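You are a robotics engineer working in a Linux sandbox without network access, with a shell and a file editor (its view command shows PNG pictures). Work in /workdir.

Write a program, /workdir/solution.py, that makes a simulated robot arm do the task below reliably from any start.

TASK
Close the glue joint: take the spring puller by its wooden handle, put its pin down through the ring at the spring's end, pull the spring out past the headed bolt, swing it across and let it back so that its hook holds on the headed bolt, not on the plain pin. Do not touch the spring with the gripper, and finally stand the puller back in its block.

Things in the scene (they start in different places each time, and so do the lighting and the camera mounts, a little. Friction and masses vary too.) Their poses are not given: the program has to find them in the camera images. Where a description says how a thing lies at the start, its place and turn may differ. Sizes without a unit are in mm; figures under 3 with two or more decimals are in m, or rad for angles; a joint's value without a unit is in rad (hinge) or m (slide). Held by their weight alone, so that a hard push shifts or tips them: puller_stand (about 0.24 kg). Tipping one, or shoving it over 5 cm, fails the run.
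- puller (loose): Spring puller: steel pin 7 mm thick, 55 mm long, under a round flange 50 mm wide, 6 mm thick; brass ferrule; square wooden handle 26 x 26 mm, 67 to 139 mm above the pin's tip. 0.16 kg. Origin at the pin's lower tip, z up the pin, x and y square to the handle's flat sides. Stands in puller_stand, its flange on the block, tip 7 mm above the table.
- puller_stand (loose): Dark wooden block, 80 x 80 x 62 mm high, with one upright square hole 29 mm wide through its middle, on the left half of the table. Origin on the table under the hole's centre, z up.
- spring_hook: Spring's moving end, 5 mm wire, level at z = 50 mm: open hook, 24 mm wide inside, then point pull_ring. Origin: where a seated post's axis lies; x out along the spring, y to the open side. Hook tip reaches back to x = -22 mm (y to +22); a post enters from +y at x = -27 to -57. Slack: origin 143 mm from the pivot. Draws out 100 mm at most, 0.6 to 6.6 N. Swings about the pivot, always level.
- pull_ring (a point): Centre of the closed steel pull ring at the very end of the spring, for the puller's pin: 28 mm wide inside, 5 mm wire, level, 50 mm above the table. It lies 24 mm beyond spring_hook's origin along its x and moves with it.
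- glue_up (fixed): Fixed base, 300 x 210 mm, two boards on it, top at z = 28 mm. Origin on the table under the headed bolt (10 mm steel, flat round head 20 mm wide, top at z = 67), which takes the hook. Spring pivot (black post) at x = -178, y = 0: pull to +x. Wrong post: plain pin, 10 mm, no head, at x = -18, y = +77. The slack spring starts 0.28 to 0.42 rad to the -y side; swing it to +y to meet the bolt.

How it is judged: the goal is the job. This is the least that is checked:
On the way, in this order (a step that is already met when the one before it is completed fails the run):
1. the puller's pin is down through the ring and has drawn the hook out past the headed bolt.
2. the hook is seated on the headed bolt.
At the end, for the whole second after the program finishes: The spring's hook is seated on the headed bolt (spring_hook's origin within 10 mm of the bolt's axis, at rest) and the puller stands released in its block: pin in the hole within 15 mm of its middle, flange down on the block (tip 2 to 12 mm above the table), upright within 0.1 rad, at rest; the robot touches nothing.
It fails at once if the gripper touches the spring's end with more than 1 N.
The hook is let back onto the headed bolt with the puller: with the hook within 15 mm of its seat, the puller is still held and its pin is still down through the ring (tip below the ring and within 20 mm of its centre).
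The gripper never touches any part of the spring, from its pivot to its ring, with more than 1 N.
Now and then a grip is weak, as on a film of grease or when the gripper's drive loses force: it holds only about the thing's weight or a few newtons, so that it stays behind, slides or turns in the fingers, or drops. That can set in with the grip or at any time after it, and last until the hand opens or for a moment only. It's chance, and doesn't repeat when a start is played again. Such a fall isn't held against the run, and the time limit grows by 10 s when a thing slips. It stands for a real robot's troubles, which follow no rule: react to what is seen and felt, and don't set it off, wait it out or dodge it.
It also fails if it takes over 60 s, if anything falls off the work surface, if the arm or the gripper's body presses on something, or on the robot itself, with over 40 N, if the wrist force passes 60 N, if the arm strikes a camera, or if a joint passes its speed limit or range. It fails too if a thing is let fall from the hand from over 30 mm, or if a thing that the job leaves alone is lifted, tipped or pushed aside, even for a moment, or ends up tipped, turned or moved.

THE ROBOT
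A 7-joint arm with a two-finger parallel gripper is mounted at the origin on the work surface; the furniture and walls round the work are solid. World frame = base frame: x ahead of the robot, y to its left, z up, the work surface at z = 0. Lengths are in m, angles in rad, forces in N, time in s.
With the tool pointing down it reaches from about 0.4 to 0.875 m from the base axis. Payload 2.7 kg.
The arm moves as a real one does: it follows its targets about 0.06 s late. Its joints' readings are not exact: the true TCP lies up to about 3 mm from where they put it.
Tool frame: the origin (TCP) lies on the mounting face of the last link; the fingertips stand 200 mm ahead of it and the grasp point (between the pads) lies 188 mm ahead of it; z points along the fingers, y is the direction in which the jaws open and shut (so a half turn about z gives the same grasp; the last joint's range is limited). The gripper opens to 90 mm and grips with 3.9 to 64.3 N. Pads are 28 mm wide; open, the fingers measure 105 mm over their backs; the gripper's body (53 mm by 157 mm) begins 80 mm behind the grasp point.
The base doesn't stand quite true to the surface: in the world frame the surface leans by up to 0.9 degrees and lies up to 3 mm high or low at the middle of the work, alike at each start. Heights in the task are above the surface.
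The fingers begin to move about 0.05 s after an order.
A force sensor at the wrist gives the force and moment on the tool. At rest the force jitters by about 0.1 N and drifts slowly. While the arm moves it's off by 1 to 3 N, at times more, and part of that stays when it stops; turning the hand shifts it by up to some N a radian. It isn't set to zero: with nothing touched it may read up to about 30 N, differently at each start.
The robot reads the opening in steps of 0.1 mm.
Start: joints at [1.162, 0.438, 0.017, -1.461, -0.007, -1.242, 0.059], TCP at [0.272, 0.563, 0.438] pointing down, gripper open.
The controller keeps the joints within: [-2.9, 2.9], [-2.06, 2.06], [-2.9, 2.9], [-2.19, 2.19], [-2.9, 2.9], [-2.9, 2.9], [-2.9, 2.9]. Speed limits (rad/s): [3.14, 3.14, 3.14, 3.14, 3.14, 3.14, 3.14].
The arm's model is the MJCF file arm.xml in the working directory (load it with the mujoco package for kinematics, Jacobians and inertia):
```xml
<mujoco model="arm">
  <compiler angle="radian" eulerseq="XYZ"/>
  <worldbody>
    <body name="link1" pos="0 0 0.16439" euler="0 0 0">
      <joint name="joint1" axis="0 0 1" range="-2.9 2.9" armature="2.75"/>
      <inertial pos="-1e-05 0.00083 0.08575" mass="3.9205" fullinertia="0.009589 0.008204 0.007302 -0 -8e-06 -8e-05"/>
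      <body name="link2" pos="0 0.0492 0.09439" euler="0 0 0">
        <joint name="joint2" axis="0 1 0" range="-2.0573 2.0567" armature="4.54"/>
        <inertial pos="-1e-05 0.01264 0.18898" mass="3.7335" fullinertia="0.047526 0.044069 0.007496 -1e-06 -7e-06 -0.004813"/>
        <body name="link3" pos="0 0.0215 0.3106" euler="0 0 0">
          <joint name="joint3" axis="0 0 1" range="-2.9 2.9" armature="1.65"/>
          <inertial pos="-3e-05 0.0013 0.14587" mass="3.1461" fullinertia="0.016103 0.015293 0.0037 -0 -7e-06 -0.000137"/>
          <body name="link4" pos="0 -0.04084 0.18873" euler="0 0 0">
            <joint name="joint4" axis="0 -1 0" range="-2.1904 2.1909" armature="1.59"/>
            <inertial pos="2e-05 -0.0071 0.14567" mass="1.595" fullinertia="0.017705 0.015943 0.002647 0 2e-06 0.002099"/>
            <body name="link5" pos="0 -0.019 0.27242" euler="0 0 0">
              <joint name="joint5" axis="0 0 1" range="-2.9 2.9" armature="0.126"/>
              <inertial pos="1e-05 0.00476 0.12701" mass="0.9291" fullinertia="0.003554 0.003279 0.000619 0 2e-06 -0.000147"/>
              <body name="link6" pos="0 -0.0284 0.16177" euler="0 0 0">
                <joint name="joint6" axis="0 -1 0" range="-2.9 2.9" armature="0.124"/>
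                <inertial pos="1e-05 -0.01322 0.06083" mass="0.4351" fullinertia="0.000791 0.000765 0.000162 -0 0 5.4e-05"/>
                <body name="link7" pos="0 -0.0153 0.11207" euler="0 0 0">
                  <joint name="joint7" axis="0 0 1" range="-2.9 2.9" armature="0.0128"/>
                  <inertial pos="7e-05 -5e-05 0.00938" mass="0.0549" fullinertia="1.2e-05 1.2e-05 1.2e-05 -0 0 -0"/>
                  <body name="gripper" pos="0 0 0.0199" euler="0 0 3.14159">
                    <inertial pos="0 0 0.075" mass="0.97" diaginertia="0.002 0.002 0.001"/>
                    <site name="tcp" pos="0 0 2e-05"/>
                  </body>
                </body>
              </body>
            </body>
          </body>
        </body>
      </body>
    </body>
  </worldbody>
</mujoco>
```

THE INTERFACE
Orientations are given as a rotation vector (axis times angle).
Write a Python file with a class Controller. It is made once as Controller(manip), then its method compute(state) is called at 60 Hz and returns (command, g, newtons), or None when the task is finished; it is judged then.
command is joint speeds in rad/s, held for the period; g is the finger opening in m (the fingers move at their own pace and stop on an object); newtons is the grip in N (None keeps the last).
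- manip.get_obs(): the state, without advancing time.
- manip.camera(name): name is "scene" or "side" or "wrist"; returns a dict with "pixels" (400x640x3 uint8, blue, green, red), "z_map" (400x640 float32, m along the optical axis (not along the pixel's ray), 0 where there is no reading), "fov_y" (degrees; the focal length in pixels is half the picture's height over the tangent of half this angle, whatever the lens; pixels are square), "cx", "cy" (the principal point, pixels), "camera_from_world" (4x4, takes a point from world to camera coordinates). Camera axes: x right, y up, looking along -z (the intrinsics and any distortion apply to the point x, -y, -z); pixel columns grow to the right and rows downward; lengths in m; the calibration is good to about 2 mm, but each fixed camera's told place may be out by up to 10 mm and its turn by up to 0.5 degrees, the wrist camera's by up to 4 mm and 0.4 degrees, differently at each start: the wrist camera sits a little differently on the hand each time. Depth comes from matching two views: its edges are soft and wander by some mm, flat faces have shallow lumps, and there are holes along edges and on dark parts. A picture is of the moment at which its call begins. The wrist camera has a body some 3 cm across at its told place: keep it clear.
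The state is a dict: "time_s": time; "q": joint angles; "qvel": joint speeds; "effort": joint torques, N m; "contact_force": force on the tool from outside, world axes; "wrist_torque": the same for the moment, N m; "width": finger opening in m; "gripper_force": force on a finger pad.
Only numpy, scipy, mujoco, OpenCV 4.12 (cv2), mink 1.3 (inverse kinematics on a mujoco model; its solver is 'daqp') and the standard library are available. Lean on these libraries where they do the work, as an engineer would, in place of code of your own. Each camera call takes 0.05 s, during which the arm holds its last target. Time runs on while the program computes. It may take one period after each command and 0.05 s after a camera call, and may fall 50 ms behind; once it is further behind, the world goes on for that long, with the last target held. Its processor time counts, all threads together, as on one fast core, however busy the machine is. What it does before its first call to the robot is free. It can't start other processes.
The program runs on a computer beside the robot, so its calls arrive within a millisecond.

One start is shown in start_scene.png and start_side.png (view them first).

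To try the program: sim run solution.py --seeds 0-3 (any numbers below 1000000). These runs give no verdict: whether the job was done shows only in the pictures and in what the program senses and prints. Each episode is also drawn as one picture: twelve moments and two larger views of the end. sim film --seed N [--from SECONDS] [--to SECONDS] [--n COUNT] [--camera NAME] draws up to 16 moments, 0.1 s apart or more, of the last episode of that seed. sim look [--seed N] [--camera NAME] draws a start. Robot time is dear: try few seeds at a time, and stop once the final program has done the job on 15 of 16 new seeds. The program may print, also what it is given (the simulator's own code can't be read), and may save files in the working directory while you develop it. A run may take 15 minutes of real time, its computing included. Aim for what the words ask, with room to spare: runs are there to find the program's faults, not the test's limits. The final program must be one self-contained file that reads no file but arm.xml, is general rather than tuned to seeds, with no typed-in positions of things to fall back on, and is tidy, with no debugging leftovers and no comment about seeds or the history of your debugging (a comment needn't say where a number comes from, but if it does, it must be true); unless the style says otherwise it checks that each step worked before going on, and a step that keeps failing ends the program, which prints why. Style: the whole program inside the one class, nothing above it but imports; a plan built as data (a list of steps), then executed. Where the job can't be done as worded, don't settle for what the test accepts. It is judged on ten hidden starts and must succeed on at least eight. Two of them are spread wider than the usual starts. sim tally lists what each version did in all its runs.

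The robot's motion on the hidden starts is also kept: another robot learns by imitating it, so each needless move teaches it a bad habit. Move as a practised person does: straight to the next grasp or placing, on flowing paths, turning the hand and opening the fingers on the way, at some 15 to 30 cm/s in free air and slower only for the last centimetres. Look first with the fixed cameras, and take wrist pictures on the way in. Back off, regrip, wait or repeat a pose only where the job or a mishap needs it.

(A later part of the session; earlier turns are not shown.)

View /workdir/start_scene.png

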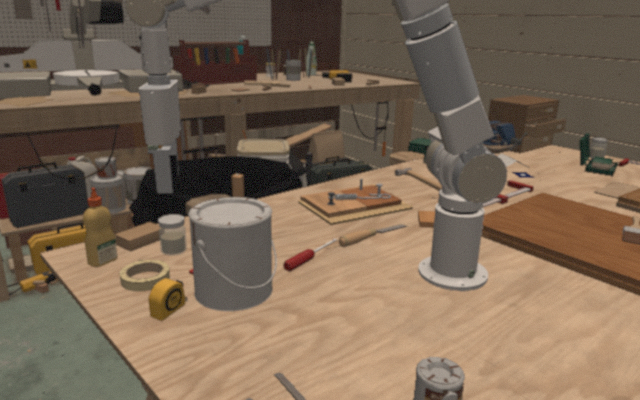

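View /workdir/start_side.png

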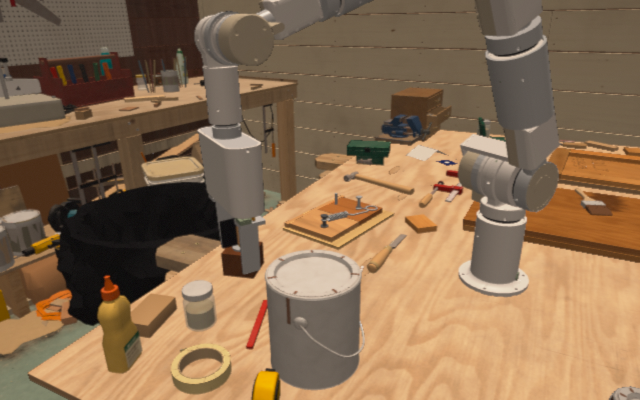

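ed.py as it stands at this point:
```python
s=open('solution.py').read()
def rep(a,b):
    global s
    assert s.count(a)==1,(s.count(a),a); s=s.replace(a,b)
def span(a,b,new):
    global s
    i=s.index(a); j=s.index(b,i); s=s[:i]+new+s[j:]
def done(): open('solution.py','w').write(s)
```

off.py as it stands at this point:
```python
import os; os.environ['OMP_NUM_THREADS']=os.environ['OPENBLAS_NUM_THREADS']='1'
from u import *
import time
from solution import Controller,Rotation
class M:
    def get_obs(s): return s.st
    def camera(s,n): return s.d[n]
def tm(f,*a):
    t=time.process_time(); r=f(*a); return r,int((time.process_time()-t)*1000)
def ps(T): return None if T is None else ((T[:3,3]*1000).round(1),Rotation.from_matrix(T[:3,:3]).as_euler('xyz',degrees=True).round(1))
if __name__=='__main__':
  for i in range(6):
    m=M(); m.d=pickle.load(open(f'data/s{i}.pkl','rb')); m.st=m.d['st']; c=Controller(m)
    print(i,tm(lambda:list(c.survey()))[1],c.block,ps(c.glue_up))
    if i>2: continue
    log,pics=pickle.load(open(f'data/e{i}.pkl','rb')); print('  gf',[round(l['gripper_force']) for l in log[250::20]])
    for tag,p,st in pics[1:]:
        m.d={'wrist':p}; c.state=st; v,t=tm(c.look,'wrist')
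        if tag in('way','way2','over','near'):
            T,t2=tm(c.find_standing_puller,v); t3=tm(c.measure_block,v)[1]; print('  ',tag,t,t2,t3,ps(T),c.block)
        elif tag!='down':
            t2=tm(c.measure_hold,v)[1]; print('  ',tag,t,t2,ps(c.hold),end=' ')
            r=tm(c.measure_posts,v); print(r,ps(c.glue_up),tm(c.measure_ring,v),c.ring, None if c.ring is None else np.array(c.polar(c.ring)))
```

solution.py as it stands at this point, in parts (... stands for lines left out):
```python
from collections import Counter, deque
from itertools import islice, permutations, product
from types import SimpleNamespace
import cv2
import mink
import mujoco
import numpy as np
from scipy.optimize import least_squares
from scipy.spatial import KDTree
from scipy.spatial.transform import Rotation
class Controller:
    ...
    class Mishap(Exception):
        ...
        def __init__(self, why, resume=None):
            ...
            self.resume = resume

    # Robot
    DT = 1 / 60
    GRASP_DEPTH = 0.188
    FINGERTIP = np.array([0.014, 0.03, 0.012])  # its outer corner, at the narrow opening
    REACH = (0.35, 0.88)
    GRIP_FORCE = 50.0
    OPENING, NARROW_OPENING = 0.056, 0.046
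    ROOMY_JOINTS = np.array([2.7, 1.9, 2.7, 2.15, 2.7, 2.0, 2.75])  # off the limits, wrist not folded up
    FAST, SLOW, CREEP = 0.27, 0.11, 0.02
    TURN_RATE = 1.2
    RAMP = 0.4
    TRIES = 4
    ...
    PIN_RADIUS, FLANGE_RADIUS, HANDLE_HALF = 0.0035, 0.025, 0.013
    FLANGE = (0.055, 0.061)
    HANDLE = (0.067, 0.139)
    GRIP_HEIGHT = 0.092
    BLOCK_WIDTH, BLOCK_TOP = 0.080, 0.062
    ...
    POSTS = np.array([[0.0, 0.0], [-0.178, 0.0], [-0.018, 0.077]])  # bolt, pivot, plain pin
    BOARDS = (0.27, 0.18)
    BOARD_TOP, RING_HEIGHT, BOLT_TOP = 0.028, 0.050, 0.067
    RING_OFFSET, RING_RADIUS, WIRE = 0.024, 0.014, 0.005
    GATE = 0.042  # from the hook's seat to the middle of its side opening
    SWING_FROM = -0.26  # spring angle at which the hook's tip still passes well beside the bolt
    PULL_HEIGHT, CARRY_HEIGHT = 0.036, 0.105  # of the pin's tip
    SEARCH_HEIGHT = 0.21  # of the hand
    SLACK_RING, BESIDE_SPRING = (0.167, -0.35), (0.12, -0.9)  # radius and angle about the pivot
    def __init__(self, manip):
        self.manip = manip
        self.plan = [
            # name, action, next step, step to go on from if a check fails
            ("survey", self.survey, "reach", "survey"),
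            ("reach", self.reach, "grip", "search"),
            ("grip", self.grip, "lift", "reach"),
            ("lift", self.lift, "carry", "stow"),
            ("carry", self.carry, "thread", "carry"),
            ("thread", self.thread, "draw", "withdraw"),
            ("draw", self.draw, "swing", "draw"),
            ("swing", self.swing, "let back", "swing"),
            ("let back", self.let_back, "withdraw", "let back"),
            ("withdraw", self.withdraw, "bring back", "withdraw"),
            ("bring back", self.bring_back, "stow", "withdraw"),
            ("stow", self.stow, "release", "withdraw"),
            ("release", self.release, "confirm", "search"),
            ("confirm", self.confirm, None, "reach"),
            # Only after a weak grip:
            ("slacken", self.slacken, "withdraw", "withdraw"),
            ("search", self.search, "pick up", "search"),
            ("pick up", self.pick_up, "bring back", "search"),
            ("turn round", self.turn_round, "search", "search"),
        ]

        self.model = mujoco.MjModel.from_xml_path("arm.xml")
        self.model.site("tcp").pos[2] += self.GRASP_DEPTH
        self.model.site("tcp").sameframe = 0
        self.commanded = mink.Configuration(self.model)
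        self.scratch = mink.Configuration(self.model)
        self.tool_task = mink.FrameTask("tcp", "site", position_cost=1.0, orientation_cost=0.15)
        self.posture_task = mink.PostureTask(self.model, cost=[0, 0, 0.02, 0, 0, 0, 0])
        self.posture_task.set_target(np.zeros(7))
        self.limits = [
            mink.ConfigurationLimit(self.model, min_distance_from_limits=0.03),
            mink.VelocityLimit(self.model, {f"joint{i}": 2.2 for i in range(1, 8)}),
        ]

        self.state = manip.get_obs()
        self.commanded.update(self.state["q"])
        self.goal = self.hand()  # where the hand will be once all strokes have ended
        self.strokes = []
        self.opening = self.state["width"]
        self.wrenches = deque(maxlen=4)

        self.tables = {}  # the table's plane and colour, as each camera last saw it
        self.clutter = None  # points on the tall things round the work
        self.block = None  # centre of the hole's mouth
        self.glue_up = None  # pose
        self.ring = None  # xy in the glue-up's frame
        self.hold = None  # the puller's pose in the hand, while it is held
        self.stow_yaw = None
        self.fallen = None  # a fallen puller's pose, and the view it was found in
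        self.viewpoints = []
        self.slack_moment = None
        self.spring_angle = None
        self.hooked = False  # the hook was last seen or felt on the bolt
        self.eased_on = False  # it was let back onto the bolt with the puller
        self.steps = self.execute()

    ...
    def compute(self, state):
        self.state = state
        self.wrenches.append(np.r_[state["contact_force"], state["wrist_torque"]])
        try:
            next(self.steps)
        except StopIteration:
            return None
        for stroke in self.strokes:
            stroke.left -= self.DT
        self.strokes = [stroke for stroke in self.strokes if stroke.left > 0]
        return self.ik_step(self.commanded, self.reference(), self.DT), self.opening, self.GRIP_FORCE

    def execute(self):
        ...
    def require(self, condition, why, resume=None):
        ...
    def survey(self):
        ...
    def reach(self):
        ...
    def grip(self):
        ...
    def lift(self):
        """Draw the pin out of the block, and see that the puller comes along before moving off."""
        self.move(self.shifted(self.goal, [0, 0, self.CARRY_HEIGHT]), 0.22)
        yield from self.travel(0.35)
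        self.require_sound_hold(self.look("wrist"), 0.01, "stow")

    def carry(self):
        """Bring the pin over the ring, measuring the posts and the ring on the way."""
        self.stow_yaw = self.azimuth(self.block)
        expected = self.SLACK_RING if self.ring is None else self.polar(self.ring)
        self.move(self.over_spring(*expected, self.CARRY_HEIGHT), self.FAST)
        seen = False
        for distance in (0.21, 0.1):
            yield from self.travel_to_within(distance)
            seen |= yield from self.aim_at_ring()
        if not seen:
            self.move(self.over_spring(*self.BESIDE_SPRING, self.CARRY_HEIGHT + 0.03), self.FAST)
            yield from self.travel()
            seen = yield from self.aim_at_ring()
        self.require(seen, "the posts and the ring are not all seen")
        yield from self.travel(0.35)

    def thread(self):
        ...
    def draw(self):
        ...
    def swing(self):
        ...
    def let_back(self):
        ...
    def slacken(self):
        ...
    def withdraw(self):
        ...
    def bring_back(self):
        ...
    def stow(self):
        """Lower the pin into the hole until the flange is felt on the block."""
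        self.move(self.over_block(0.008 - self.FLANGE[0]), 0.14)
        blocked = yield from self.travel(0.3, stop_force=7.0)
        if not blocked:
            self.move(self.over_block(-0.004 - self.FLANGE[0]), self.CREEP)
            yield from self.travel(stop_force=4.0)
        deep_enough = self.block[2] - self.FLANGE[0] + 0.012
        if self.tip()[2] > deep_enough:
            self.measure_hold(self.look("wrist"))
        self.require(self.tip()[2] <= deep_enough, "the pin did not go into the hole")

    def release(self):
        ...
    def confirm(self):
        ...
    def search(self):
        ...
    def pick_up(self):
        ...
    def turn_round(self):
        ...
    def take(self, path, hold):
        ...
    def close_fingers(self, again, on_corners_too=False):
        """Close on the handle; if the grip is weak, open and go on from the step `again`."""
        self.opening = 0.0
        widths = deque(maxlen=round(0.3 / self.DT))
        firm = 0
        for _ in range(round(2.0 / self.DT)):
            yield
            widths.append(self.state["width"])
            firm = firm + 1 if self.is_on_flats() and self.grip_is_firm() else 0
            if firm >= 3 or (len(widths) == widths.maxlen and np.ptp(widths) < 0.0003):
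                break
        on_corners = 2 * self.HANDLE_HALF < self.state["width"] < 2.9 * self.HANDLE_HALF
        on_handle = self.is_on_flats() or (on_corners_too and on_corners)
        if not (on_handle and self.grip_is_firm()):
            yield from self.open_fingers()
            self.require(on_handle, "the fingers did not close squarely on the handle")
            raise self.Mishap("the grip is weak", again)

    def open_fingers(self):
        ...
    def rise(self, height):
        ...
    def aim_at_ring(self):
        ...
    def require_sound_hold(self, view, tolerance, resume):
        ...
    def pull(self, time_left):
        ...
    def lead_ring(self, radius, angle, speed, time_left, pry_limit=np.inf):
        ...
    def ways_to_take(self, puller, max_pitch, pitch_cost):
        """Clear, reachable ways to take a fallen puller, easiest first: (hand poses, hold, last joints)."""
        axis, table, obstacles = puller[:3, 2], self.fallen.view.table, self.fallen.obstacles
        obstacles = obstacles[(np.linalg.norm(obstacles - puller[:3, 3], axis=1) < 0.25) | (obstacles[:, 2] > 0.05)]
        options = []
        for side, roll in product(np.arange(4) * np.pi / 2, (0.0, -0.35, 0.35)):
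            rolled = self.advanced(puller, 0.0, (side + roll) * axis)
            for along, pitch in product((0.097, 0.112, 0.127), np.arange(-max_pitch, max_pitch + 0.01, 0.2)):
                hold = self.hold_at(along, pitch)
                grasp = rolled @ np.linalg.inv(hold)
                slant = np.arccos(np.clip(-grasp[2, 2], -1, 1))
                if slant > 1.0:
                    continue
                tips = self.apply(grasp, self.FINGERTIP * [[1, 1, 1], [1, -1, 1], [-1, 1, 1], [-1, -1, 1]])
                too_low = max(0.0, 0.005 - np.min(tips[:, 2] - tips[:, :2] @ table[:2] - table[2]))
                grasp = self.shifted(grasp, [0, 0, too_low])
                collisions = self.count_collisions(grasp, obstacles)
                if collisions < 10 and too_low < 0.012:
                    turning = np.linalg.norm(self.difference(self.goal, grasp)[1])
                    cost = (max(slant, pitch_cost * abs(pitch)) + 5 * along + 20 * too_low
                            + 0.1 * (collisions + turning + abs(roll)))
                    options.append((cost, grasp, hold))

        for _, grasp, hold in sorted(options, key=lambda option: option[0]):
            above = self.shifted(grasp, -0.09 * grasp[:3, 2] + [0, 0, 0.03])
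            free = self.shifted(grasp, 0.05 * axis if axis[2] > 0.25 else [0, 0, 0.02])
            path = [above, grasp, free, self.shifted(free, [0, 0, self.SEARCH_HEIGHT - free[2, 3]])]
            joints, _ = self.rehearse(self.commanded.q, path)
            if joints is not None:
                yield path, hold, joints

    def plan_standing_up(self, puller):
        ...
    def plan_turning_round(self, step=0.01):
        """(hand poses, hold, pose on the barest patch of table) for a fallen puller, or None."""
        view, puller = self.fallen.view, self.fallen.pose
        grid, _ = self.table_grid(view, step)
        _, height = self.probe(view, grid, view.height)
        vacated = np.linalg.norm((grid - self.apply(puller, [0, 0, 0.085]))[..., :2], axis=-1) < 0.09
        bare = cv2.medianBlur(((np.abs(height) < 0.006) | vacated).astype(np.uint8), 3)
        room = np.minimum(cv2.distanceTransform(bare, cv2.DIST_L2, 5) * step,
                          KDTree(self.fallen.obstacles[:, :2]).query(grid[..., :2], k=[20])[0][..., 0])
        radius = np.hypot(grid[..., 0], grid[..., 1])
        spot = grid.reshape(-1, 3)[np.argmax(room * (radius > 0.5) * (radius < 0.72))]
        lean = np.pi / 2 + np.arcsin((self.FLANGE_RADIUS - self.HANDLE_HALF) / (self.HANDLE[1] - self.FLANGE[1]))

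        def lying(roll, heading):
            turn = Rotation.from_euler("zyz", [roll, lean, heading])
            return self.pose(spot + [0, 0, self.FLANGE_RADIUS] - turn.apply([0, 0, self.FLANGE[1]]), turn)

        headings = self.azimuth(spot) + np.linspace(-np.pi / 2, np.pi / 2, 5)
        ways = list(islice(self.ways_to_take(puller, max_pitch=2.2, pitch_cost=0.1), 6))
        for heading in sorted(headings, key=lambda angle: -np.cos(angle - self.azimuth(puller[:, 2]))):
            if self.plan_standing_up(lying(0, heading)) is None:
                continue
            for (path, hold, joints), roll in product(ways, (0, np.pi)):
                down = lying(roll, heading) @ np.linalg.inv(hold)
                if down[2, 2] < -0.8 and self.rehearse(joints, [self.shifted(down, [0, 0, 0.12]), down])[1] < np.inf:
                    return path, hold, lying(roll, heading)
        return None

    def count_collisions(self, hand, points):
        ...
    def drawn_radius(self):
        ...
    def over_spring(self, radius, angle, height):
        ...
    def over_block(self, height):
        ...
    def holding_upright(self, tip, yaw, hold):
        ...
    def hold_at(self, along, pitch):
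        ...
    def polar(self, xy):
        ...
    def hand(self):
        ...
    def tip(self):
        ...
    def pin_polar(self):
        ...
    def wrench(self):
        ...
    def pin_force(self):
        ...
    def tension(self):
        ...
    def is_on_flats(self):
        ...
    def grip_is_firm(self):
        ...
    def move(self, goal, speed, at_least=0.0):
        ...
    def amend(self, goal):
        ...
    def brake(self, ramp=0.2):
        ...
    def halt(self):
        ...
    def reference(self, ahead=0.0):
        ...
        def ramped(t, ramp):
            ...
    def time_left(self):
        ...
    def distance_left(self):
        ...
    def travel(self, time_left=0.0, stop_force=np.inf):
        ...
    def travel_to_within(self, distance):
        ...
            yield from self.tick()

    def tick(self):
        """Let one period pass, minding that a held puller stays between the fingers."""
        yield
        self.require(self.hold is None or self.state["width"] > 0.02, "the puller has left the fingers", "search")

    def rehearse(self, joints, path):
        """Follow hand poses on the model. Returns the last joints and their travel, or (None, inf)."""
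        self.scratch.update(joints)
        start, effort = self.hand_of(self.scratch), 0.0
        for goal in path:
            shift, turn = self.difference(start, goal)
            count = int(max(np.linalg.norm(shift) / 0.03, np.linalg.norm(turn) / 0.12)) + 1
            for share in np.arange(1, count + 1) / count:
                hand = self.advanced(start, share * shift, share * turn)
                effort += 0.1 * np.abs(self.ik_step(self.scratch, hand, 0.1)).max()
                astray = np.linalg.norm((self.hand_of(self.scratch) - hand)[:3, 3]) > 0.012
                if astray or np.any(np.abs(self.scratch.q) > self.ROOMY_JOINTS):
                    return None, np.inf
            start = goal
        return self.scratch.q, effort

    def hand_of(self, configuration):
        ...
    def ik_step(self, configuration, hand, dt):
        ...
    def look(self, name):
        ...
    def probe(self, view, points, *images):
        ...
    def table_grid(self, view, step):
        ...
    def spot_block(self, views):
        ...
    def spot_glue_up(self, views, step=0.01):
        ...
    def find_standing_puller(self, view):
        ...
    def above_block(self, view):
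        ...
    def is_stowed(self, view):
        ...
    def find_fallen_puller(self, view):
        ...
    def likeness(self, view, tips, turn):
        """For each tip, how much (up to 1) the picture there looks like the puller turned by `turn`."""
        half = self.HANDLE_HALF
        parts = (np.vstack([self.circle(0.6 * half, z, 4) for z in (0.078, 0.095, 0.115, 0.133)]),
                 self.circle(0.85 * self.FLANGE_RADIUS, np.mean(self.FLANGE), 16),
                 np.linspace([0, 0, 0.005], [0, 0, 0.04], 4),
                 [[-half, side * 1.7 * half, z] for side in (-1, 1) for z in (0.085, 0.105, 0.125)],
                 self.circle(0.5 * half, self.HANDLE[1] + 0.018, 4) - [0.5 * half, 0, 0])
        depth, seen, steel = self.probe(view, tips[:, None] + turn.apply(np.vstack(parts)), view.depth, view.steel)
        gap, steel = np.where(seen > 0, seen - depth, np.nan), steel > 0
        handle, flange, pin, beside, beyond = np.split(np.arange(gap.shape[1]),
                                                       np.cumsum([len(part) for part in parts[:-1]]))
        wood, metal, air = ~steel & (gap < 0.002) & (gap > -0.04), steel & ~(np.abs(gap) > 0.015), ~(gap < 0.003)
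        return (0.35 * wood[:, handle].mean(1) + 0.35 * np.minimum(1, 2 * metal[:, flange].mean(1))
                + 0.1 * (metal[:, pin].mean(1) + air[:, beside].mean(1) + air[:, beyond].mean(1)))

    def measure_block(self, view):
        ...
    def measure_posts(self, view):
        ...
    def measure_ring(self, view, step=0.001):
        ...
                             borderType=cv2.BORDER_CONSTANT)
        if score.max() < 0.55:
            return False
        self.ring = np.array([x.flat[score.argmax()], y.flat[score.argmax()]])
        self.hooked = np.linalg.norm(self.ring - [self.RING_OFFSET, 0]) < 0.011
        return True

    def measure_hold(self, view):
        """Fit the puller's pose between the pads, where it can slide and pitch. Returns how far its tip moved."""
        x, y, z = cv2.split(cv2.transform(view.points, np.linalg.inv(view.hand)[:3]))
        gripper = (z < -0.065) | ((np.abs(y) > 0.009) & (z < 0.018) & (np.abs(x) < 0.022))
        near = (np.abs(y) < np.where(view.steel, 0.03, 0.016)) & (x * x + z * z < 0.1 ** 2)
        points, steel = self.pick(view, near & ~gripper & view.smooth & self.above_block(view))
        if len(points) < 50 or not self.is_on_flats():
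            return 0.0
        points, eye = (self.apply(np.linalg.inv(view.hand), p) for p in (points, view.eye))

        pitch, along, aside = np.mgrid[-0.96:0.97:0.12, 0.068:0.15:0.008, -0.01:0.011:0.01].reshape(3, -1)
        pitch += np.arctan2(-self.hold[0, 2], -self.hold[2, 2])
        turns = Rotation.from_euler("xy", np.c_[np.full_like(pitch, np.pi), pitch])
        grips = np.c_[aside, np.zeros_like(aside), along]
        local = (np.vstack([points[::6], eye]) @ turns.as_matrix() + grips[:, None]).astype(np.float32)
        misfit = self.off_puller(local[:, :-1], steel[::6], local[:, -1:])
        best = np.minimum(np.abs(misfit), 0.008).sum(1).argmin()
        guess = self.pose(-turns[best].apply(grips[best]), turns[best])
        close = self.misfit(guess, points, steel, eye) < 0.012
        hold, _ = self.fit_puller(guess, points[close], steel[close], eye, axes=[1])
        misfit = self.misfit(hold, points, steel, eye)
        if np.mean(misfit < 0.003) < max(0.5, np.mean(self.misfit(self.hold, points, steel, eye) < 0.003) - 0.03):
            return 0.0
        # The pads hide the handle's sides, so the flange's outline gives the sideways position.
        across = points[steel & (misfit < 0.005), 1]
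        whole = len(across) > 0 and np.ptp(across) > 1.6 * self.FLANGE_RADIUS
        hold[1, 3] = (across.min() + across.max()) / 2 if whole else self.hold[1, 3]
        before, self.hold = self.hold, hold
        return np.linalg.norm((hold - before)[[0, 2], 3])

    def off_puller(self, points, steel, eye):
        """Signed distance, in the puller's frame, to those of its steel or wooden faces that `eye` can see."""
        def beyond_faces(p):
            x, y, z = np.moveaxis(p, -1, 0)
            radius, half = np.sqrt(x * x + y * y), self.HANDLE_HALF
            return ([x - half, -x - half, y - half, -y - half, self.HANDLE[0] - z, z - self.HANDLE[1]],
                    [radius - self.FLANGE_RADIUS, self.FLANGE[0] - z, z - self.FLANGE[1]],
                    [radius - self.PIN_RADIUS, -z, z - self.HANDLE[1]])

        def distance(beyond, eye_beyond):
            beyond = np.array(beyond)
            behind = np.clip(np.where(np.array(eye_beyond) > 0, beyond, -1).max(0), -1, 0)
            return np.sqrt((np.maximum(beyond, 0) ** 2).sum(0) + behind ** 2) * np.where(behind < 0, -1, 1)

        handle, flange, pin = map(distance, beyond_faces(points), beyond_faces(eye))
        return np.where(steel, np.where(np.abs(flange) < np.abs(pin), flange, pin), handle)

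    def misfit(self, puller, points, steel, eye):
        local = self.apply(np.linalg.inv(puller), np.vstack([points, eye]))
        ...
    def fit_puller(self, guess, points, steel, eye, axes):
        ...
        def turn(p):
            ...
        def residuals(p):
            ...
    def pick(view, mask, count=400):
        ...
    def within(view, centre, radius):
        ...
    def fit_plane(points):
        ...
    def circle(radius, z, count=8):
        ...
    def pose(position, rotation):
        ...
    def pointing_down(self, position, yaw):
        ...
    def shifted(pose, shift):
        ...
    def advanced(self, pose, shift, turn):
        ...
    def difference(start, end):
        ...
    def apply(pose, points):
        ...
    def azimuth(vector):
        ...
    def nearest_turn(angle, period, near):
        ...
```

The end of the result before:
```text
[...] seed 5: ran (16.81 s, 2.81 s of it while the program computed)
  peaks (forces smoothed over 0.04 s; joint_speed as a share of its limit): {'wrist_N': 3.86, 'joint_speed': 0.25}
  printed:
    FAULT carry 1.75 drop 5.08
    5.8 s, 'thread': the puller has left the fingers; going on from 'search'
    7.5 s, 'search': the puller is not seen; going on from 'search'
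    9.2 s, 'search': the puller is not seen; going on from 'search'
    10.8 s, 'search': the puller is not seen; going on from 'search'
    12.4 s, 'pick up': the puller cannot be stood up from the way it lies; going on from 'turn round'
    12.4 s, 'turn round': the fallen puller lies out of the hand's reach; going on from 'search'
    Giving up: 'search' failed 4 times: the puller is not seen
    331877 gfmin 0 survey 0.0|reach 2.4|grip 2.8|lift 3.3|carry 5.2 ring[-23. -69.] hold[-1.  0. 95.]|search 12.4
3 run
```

```bash
cd /workdir; python show.py 283107 3 4.2 2.85 3.6 4 | grep -v None; python show.py 329356 12 27 18.8 19.5 4; python show.py 331877 6 17
```

View /workdir/pics/z329356.png

View /workdir/pics/z331877.png

```text
2.85 grip       [607. 350.  98.] v0.00 r399 th-3.12 [-0.4  0.1 -0.1] [0.02 0.11 0.02] 27.2 0.0
2.92 lift       [607. 350.  98.] v0.00 r399 th-3.12 [0.8 0.1 0.6] [ 0.02 -0.01  0.02] 25.8 50.0
2.98 lift       [607. 350.  98.] v0.00 r399 th-3.12 [1.1 0.4 2.6] [ 0.11 -0.07  0.01] 25.8 50.0
3.05 lift       [607. 350.  98.] v0.00 r399 th-3.12 [0.8 0.1 2.4] [ 0.1  -0.02  0.03] 25.9 28.1
3.12 lift       [607. 350.  98.] v0.01 r399 th-3.11 [ 1.5  0.4 -2.2] [ 0.03 -0.03  0.02] 25.9 9.5
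3.18 lift       [604. 348. 101.] v0.08 r396 th-3.11 [-0.3 -0.9 -3.2] [-0.04  0.08  0.02] 25.9 8.8
3.25 lift       [603. 347. 111.] v0.15 r396 th-3.10 [ 0.1 -0.8 -1.4] [-0.05  0.05  0.02] 25.9 8.8
3.32 lift       [604. 348. 126.] v0.22 r396 th-3.11 [ 1.7 -2.7 -1.4] [-0.03  0.03  0.03] 25.9 8.8
3.38 lift       [604. 348. 141.] v0.24 r397 th-3.11 [-0.1 -0.5 -1.8] [-0.04  0.03  0.02] 25.9 8.8
3.50 search     [606. 349. 166.] v0.21 r398 th-3.11 [1.3 0.6 1.1] [-0.01  0.02  0.02] 8.9 0.0
3.57 search     [605. 349. 173.] v0.11 r398 th-3.11 [ 0.2 -1.8 -1.3] [-0.05  0.07  0.03] 3.6 0.0
12 739 (array([488.7,  66.6,  27.2]), array([-173.5,   83.1,  -43. ])) [1.]
25 576 (array([520.2, 297. ,   4.5]), array([ -0.3,  -0.7, 103.7])) [0.9]
26 692 (array([513.8, 296.1,   3.1]), array([ 0.9,  0.8, 13.2])) [0.8667]
18.80 stow       [509. 280. 201.] v0.00 r285 th2.63 [ 0.2  0.5 -1. ] [-0.9  -0.57  0.05] 28.8 46.1
18.87 stow       [512. 285. 199.] v0.09 r290 th2.62 [-0.2  0.1  0.1] [-0.95 -0.57  0.05] 28.8 46.1
18.93 stow       [514. 288. 197.] v0.07 r294 th2.61 [ 0.3 -0.5 -1. ] [-0.96 -0.57  0.05] 28.8 46.1
19.00 stow       [515. 290. 193.] v0.06 r296 th2.61 [-0.7  0.6 -2. ] [-0.95 -0.55  0.07] 28.8 46.1
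19.07 stow       [516. 291. 189.] v0.07 r297 th2.61 [-0.7 -0.5 -1.9] [-0.96 -0.57  0.05] 28.8 46.1
19.13 stow       [515. 291. 182.] v0.09 r297 th2.61 [-1.4 -1.6 -1.2] [-0.93 -0.49  0.16] 28.8 46.1
19.20 stow       [516. 292. 173.] v0.14 r298 th2.61 [-1.  -0.6 -1.2] [-0.97 -0.56  0.08] 28.8 46.1
19.27 stow       [517. 292. 163.] v0.15 r298 th2.60 [ 1.  -0.6 -2.1] [-0.99 -0.55  0.09] 28.8 46.1
19.33 withdraw   [517. 293. 155.] v0.12 r299 th2.61 [-3.8 -3.8 28. ] [3.81 2.67 0.95] 28.8 46.1
19.45 withdraw   [517. 294. 155.] v0.02 r301 th2.61 [ 0.8 -2.4  5.4] [-0.09 -0.05  0.1 ] 28.4 46.7
7 687 None None
8 803 None None
9 776 None None
10 734 None None
11 802 None None
12 823 None None
13 714 None None
14 745 (array([ 307.9, -224.3,   27.8]), array([-150.1,   81.7,    7.8])) [0.8031]
15 850 None None
16 823 None None
```

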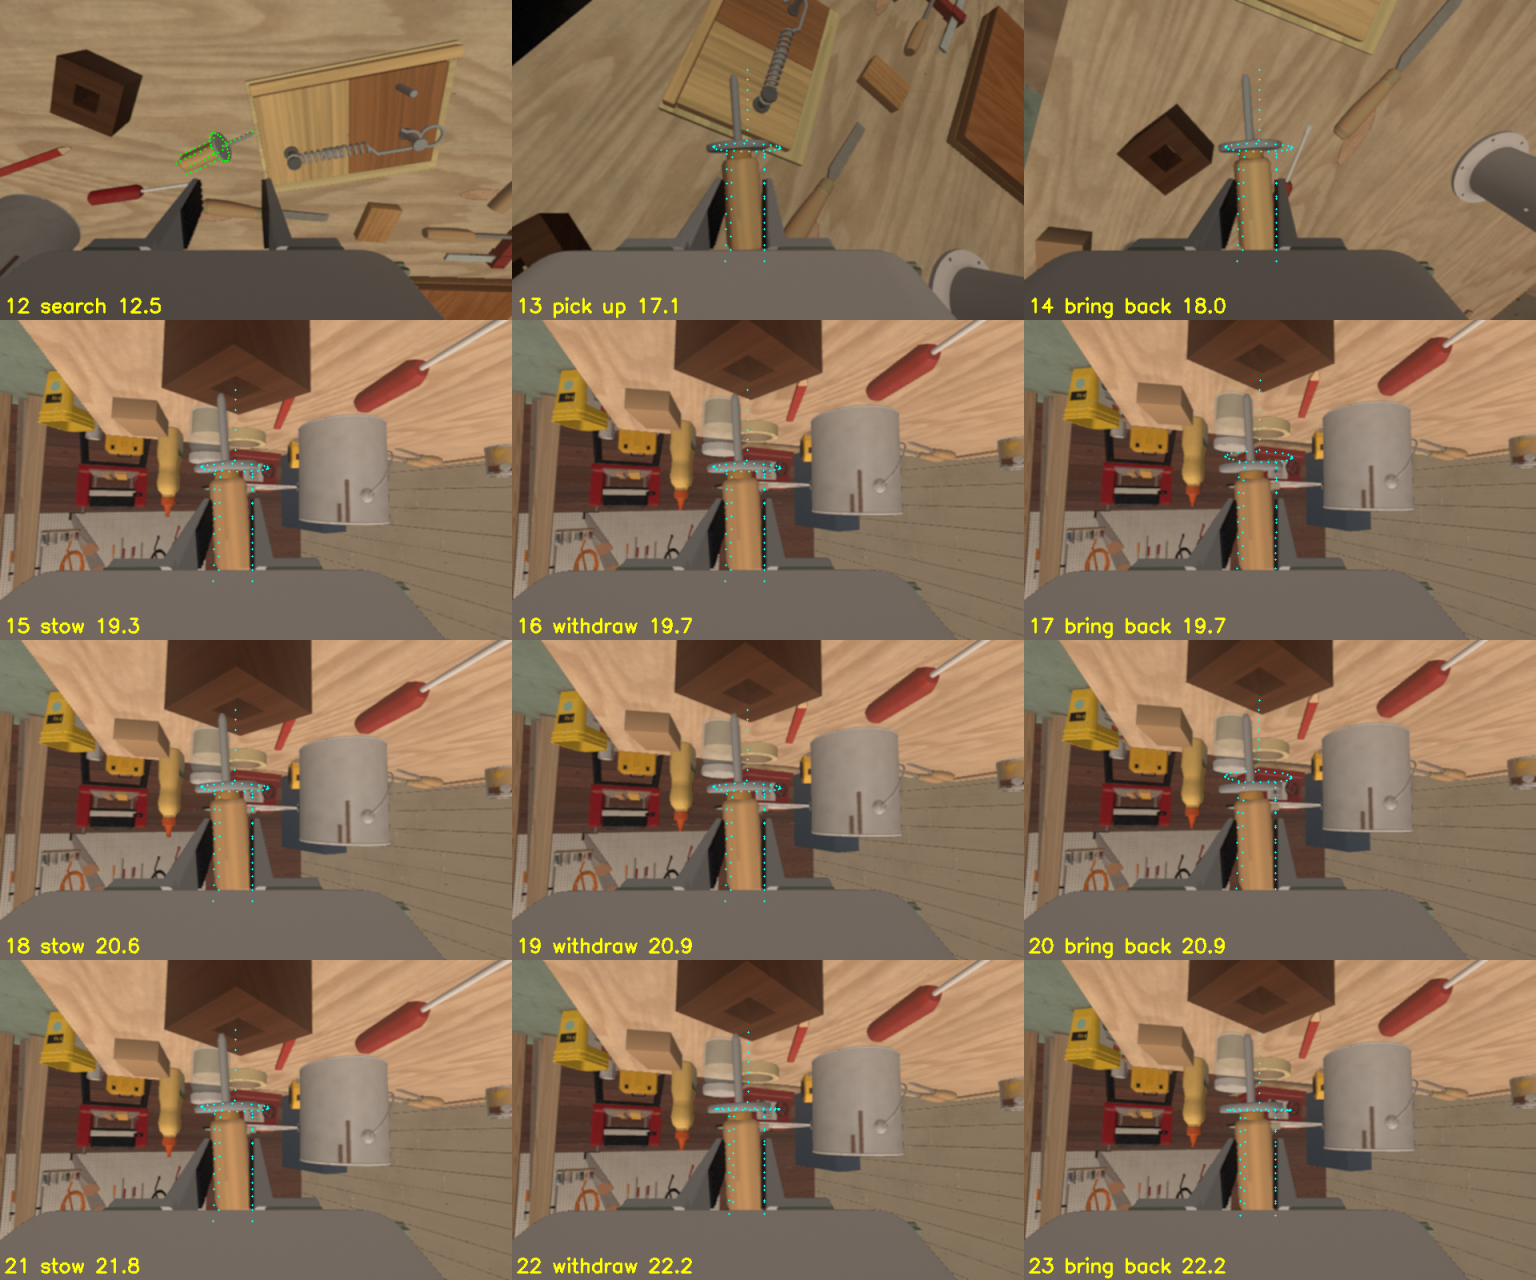

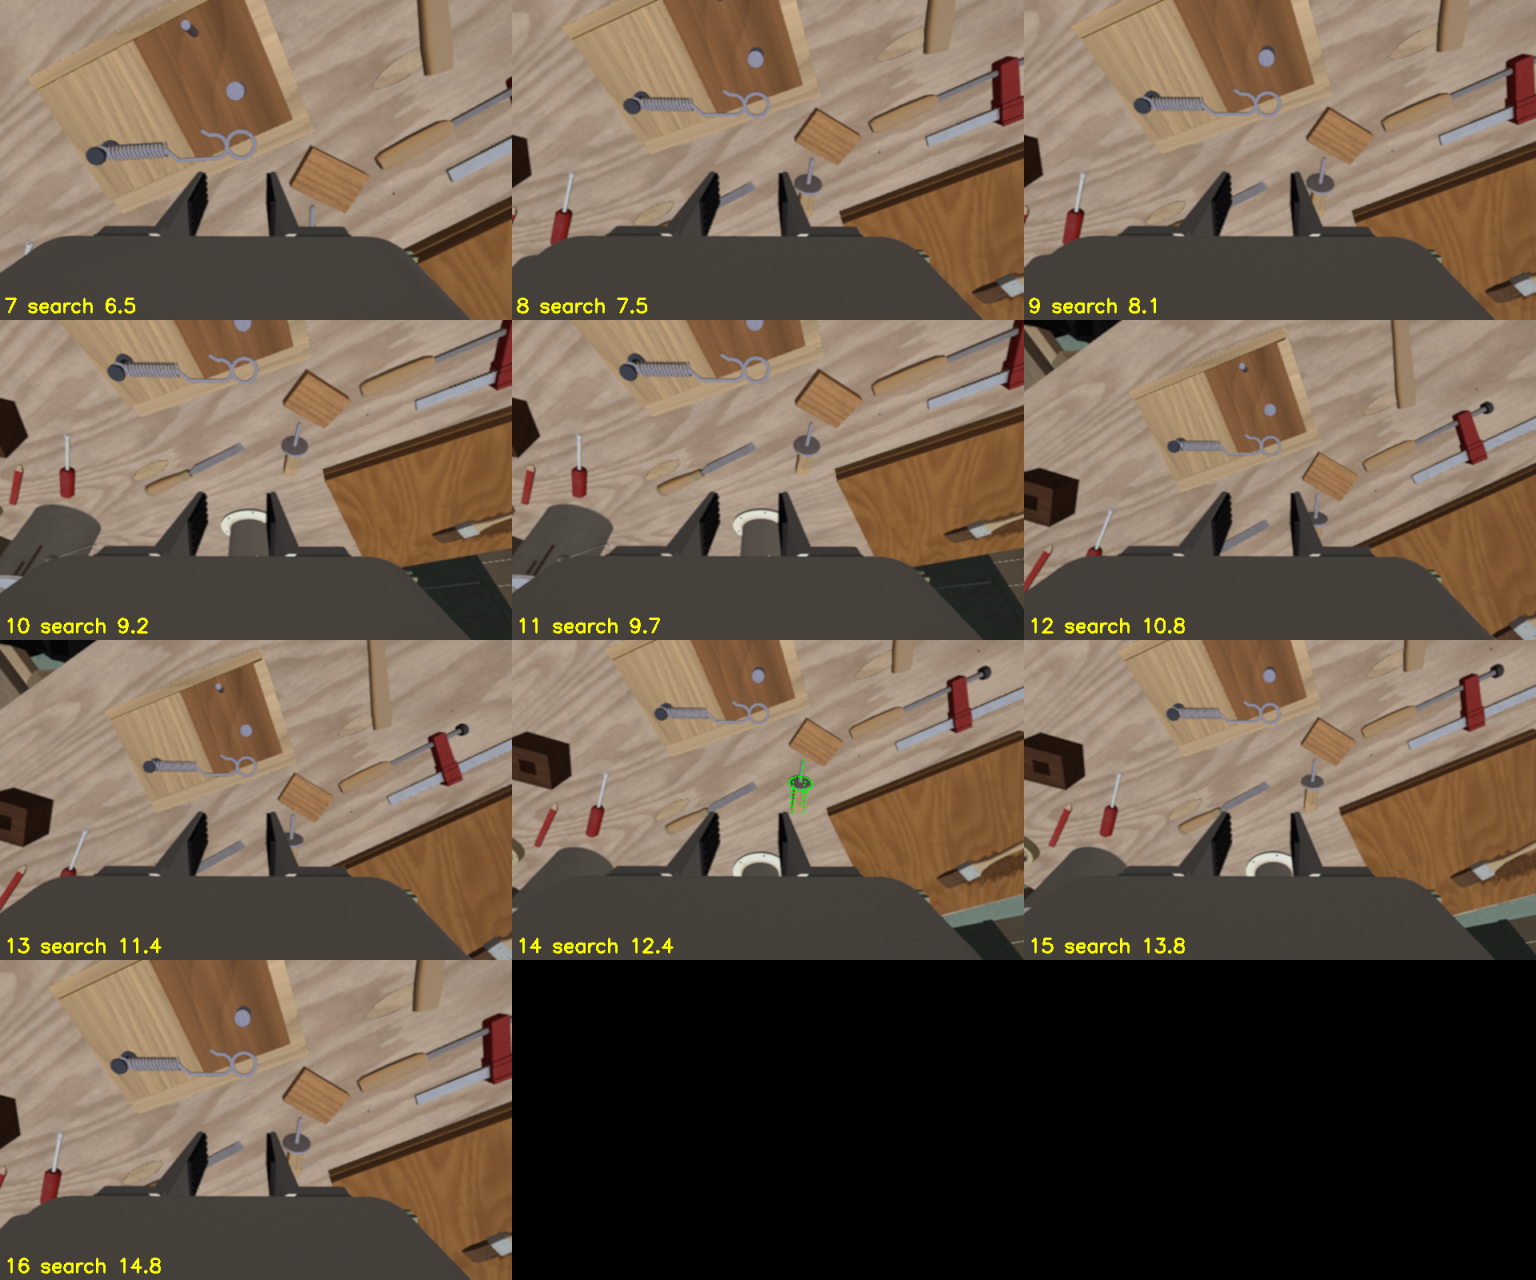

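```bash
cd /workdir; for k in 283107 329356 331877 309661; do cp data/r$k.pkl data/rf$k.pkl; done; python - <<'E'
from ed import *
span('    def measure_hold','    def off_puller','''    def measure_hold(self, view):
        """Fit the puller's pose between the pads. Returns how far its tip has slid along them."""
        to_hand, pad = np.linalg.inv(view.hand), self.state["width"] / 2
        x, y, z = cv2.split(cv2.transform(view.points, to_hand[:3]))
        gripper = (z < -0.065) | ((np.abs(y) > pad - 0.004) & (z < 0.018) & (np.abs(x) < 0.022))
        near = (np.abs(y) < pad + np.where(view.steel, 0.02, 0.003)) & (x * x + z * z < 0.1 ** 2)
        points, steel = self.pick(view, near & ~gripper & view.smooth & self.above_block(view))
        if len(points) < 50:
            return 0.0
        points, eye = self.apply(to_hand, points), self.apply(to_hand, view.eye)
        square = pad < self.HANDLE_HALF + 0.0002  # flat on both pads, it can only slide and pitch

        def refined(guess):
            close = self.misfit(guess, points, steel, eye) < 0.012
            pose, errors = self.fit_puller(guess, points[close], steel[close], eye, [1] if square else [0, 1, 2])
            return pose, np.count_nonzero(errors < 0.003) / len(points)

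        pitch = np.arctan2(-self.hold[0, 2], -self.hold[2, 2])
        squared = self.shifted(self.hold_at(0.0, pitch), self.hold[:3, 3] * [1, 0, 1])
        hold, share = refined(squared if square else self.hold)
        if share < 0.9:
            other, other_share = refined(self.guess_hold(points[::6], steel[::6], eye, pitch))
            if other_share > share + 0.05:
                hold, share = other, other_share
        if share < 0.5:
            return 0.0
        if square:
            # The pads hide the handle's sides, so the flange's outline gives the sideways position.
            across = points[steel & (self.misfit(hold, points, steel, eye) < 0.005), 1]
            whole = len(across) > 0 and np.ptp(across) > 1.6 * self.FLANGE_RADIUS
            hold[1, 3] = (across.min() + across.max()) / 2 if whole else 0.0
        before, self.hold = self.hold, hold
        return np.linalg.norm((hold - before)[[0, 2], 3])

    def guess_hold(self, points, steel, eye, last_pitch):
        """The best of a coarse grid of pitches and slides."""
        pitch, along, aside = np.mgrid[-0.96:0.97:0.12, 0.068:0.15:0.008, -0.01:0.011:0.01].reshape(3, -1)
        turns = Rotation.from_euler("xy", np.c_[np.full_like(pitch, np.pi), last_pitch + pitch])
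        grips = np.c_[aside, np.zeros_like(aside), along]
        local = np.vstack([points, eye]) @ turns.as_matrix() + grips[:, None]
        best = np.minimum(np.abs(self.off_puller(local[:, :-1], steel, local[:, -1:])), 0.008).sum(1).argmin()
        return self.pose(-turns[best].apply(grips[best]), turns[best])

''')
rep("GRIP_FORCE = 50.0","GRIP_FORCE, FULL_FORCE = 50.0, 64.0")
rep("self.opening, self.GRIP_FORCE","self.opening, self.squeeze")
rep('''        self.wrenches = deque''','''        self.squeeze = self.GRIP_FORCE
        self.wrenches = deque''')
rep('''        self.opening = 0.0
''','''        self.opening, self.squeeze = 0.0, self.GRIP_FORCE
''')
span('''        """Let one period pass''','    def rehearse','''        """Let one period pass, minding that a held puller stays, and squeezing harder if the grip fades."""
        yield
        if self.hold is not None:
            self.require(self.state["width"] > 0.02, "the puller has left the fingers", "search")
            if self.state["gripper_force"] < 0.85 * self.GRIP_FORCE:
                self.squeeze = self.FULL_FORCE

''')
rep('''        yield from self.travel(0.35)
        self.require_sound_hold''','''        while self.time_left() > 0.35:
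            yield from self.tick()
            self.require(self.grip_is_firm(), "the grip has gone weak")
        self.require_sound_hold''')
rep("self.move(self.over_block(0.008 - self.FLANGE[0]), 0.14)","aslant = self.goal[2, 2] > -0.95\n        self.move(self.over_block(0.008 - self.FLANGE[0]), 0.07 if aslant else 0.13)")
rep("max_pitch=2.2","max_pitch=2.4")
rep("down[2, 2] < -0.8","down[2, 2] < -0.7")
rep('''                if slant > 1.0:
''','''                past = max(0.0, abs(pitch) - np.pi / 2)  # how far the fingers lean over the flange
                flange_gap = (along - self.FLANGE[1]) * np.cos(past) - self.FLANGE_RADIUS * np.sin(past)
                if slant > 1.0 or flange_gap < self.FINGERTIP[0] + 0.002:
''')
rep('''        return (0.35 * wood[:, handle].mean(1)''','''        behind_flange = steel & (gap < -0.012) & (gap > -0.06) & (np.arange(gap.shape[1]) < len(handle) / 2)
        wood |= behind_flange
        return (0.35 * wood[:, handle].mean(1)''')
done()
E
cat > lk.py <<'E'
from off import *
for f in ('f331877','f283107','f329356','f309661'):
  log,pics=pickle.load(open(f'data/r{f}.pkl','rb')); m=M(); m.st=log[0]; c=Controller(m); m.d={'wrist':pics[2][2]}; c.look('wrist'); L=c.likeness
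  for k,(n,tag,p,st,S) in enumerate(pics):
    if tag not in('search',): continue
    m.d={'wrist':p}; c.state=st; c.__dict__.update(S); v=c.look('wrist'); o=[]
    def g(v,t,R):
        r=L(v,t,R)
        if len(t)==1: o.append('%.2f@%d,%d'%(r[0],t[0,0]*1000,t[0,1]*1000))
        return r
    c.likeness=g; c.find_fallen_puller(v); print(f,k,*o)
E
python lk.py; python show.py f329356 17 22
```

View /workdir/pics/zf329356.png

```text
f331877 7 0.57@366,-485 0.65@332,-479 0.62@332,-468 0.41@237,-391
f331877 8 0.62@333,-481 0.59@305,-161 0.63@333,-477 0.40@364,-411
f331877 9 0.57@332,-483 0.62@332,-468 0.57@306,-159 0.48@337,-161
f331877 10 0.79@306,-222 0.79@306,-222 0.69@332,-481 0.53@514,-83
f331877 11 0.75@307,-223 0.45@248,-507 0.51@271,-552 0.54@251,-393
f331877 12 0.57@307,-158 0.46@312,-157 0.65@332,-474 0.32@268,-527
f331877 13 0.65@332,-480 0.61@309,-160 0.65@334,-476 0.43@324,-160
f331877 14 0.65@331,-480 0.82@307,-224 0.57@366,-489 0.51@252,-19
f331877 15 0.76@307,-224 0.65@332,-480 0.65@332,-472 0.66@309,-162
f331877 16 0.65@332,-480 0.32@272,-518 0.40@206,-422 0.62@359,-498
f283107 5 0.75@465,549 0.75@456,549 0.72@417,503 0.71@425,536
f283107 11 0.55@349,-478 0.65@331,-467 0.48@202,-438 0.62@332,-485
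f283107 12 0.94@460,-177 0.94@460,-178 0.94@460,-177 0.94@459,-182
f283107 14 1.00@496,91 1.00@497,91 1.00@496,91 1.00@497,91
f283107 15 0.95@495,85 0.95@495,84 0.69@206,443 0.97@496,84
f329356 11 0.71@483,61 0.79@484,61 0.71@483,61 0.71@483,61
f329356 12 0.95@489,66 1.00@488,66 1.00@488,66 1.00@488,66
f329356 25 0.90@520,296 0.68@543,275 0.90@520,297 0.90@520,297
f329356 26 0.78@562,313 0.87@513,296 0.87@513,296 0.87@513,296
f309661 10 0.77@531,-171 0.77@542,-156 0.91@533,-170 0.79@538,-169
f309661 11 0.93@532,-168 0.89@532,-167 0.93@530,-168 0.70@521,-171
f309661 12 0.51@531,-166 0.51@532,-166 0.34@771,-48 0.37@780,-7
f309661 13 0.96@531,-164 0.55@784,17 0.82@527,-170 0.63@513,-142
```

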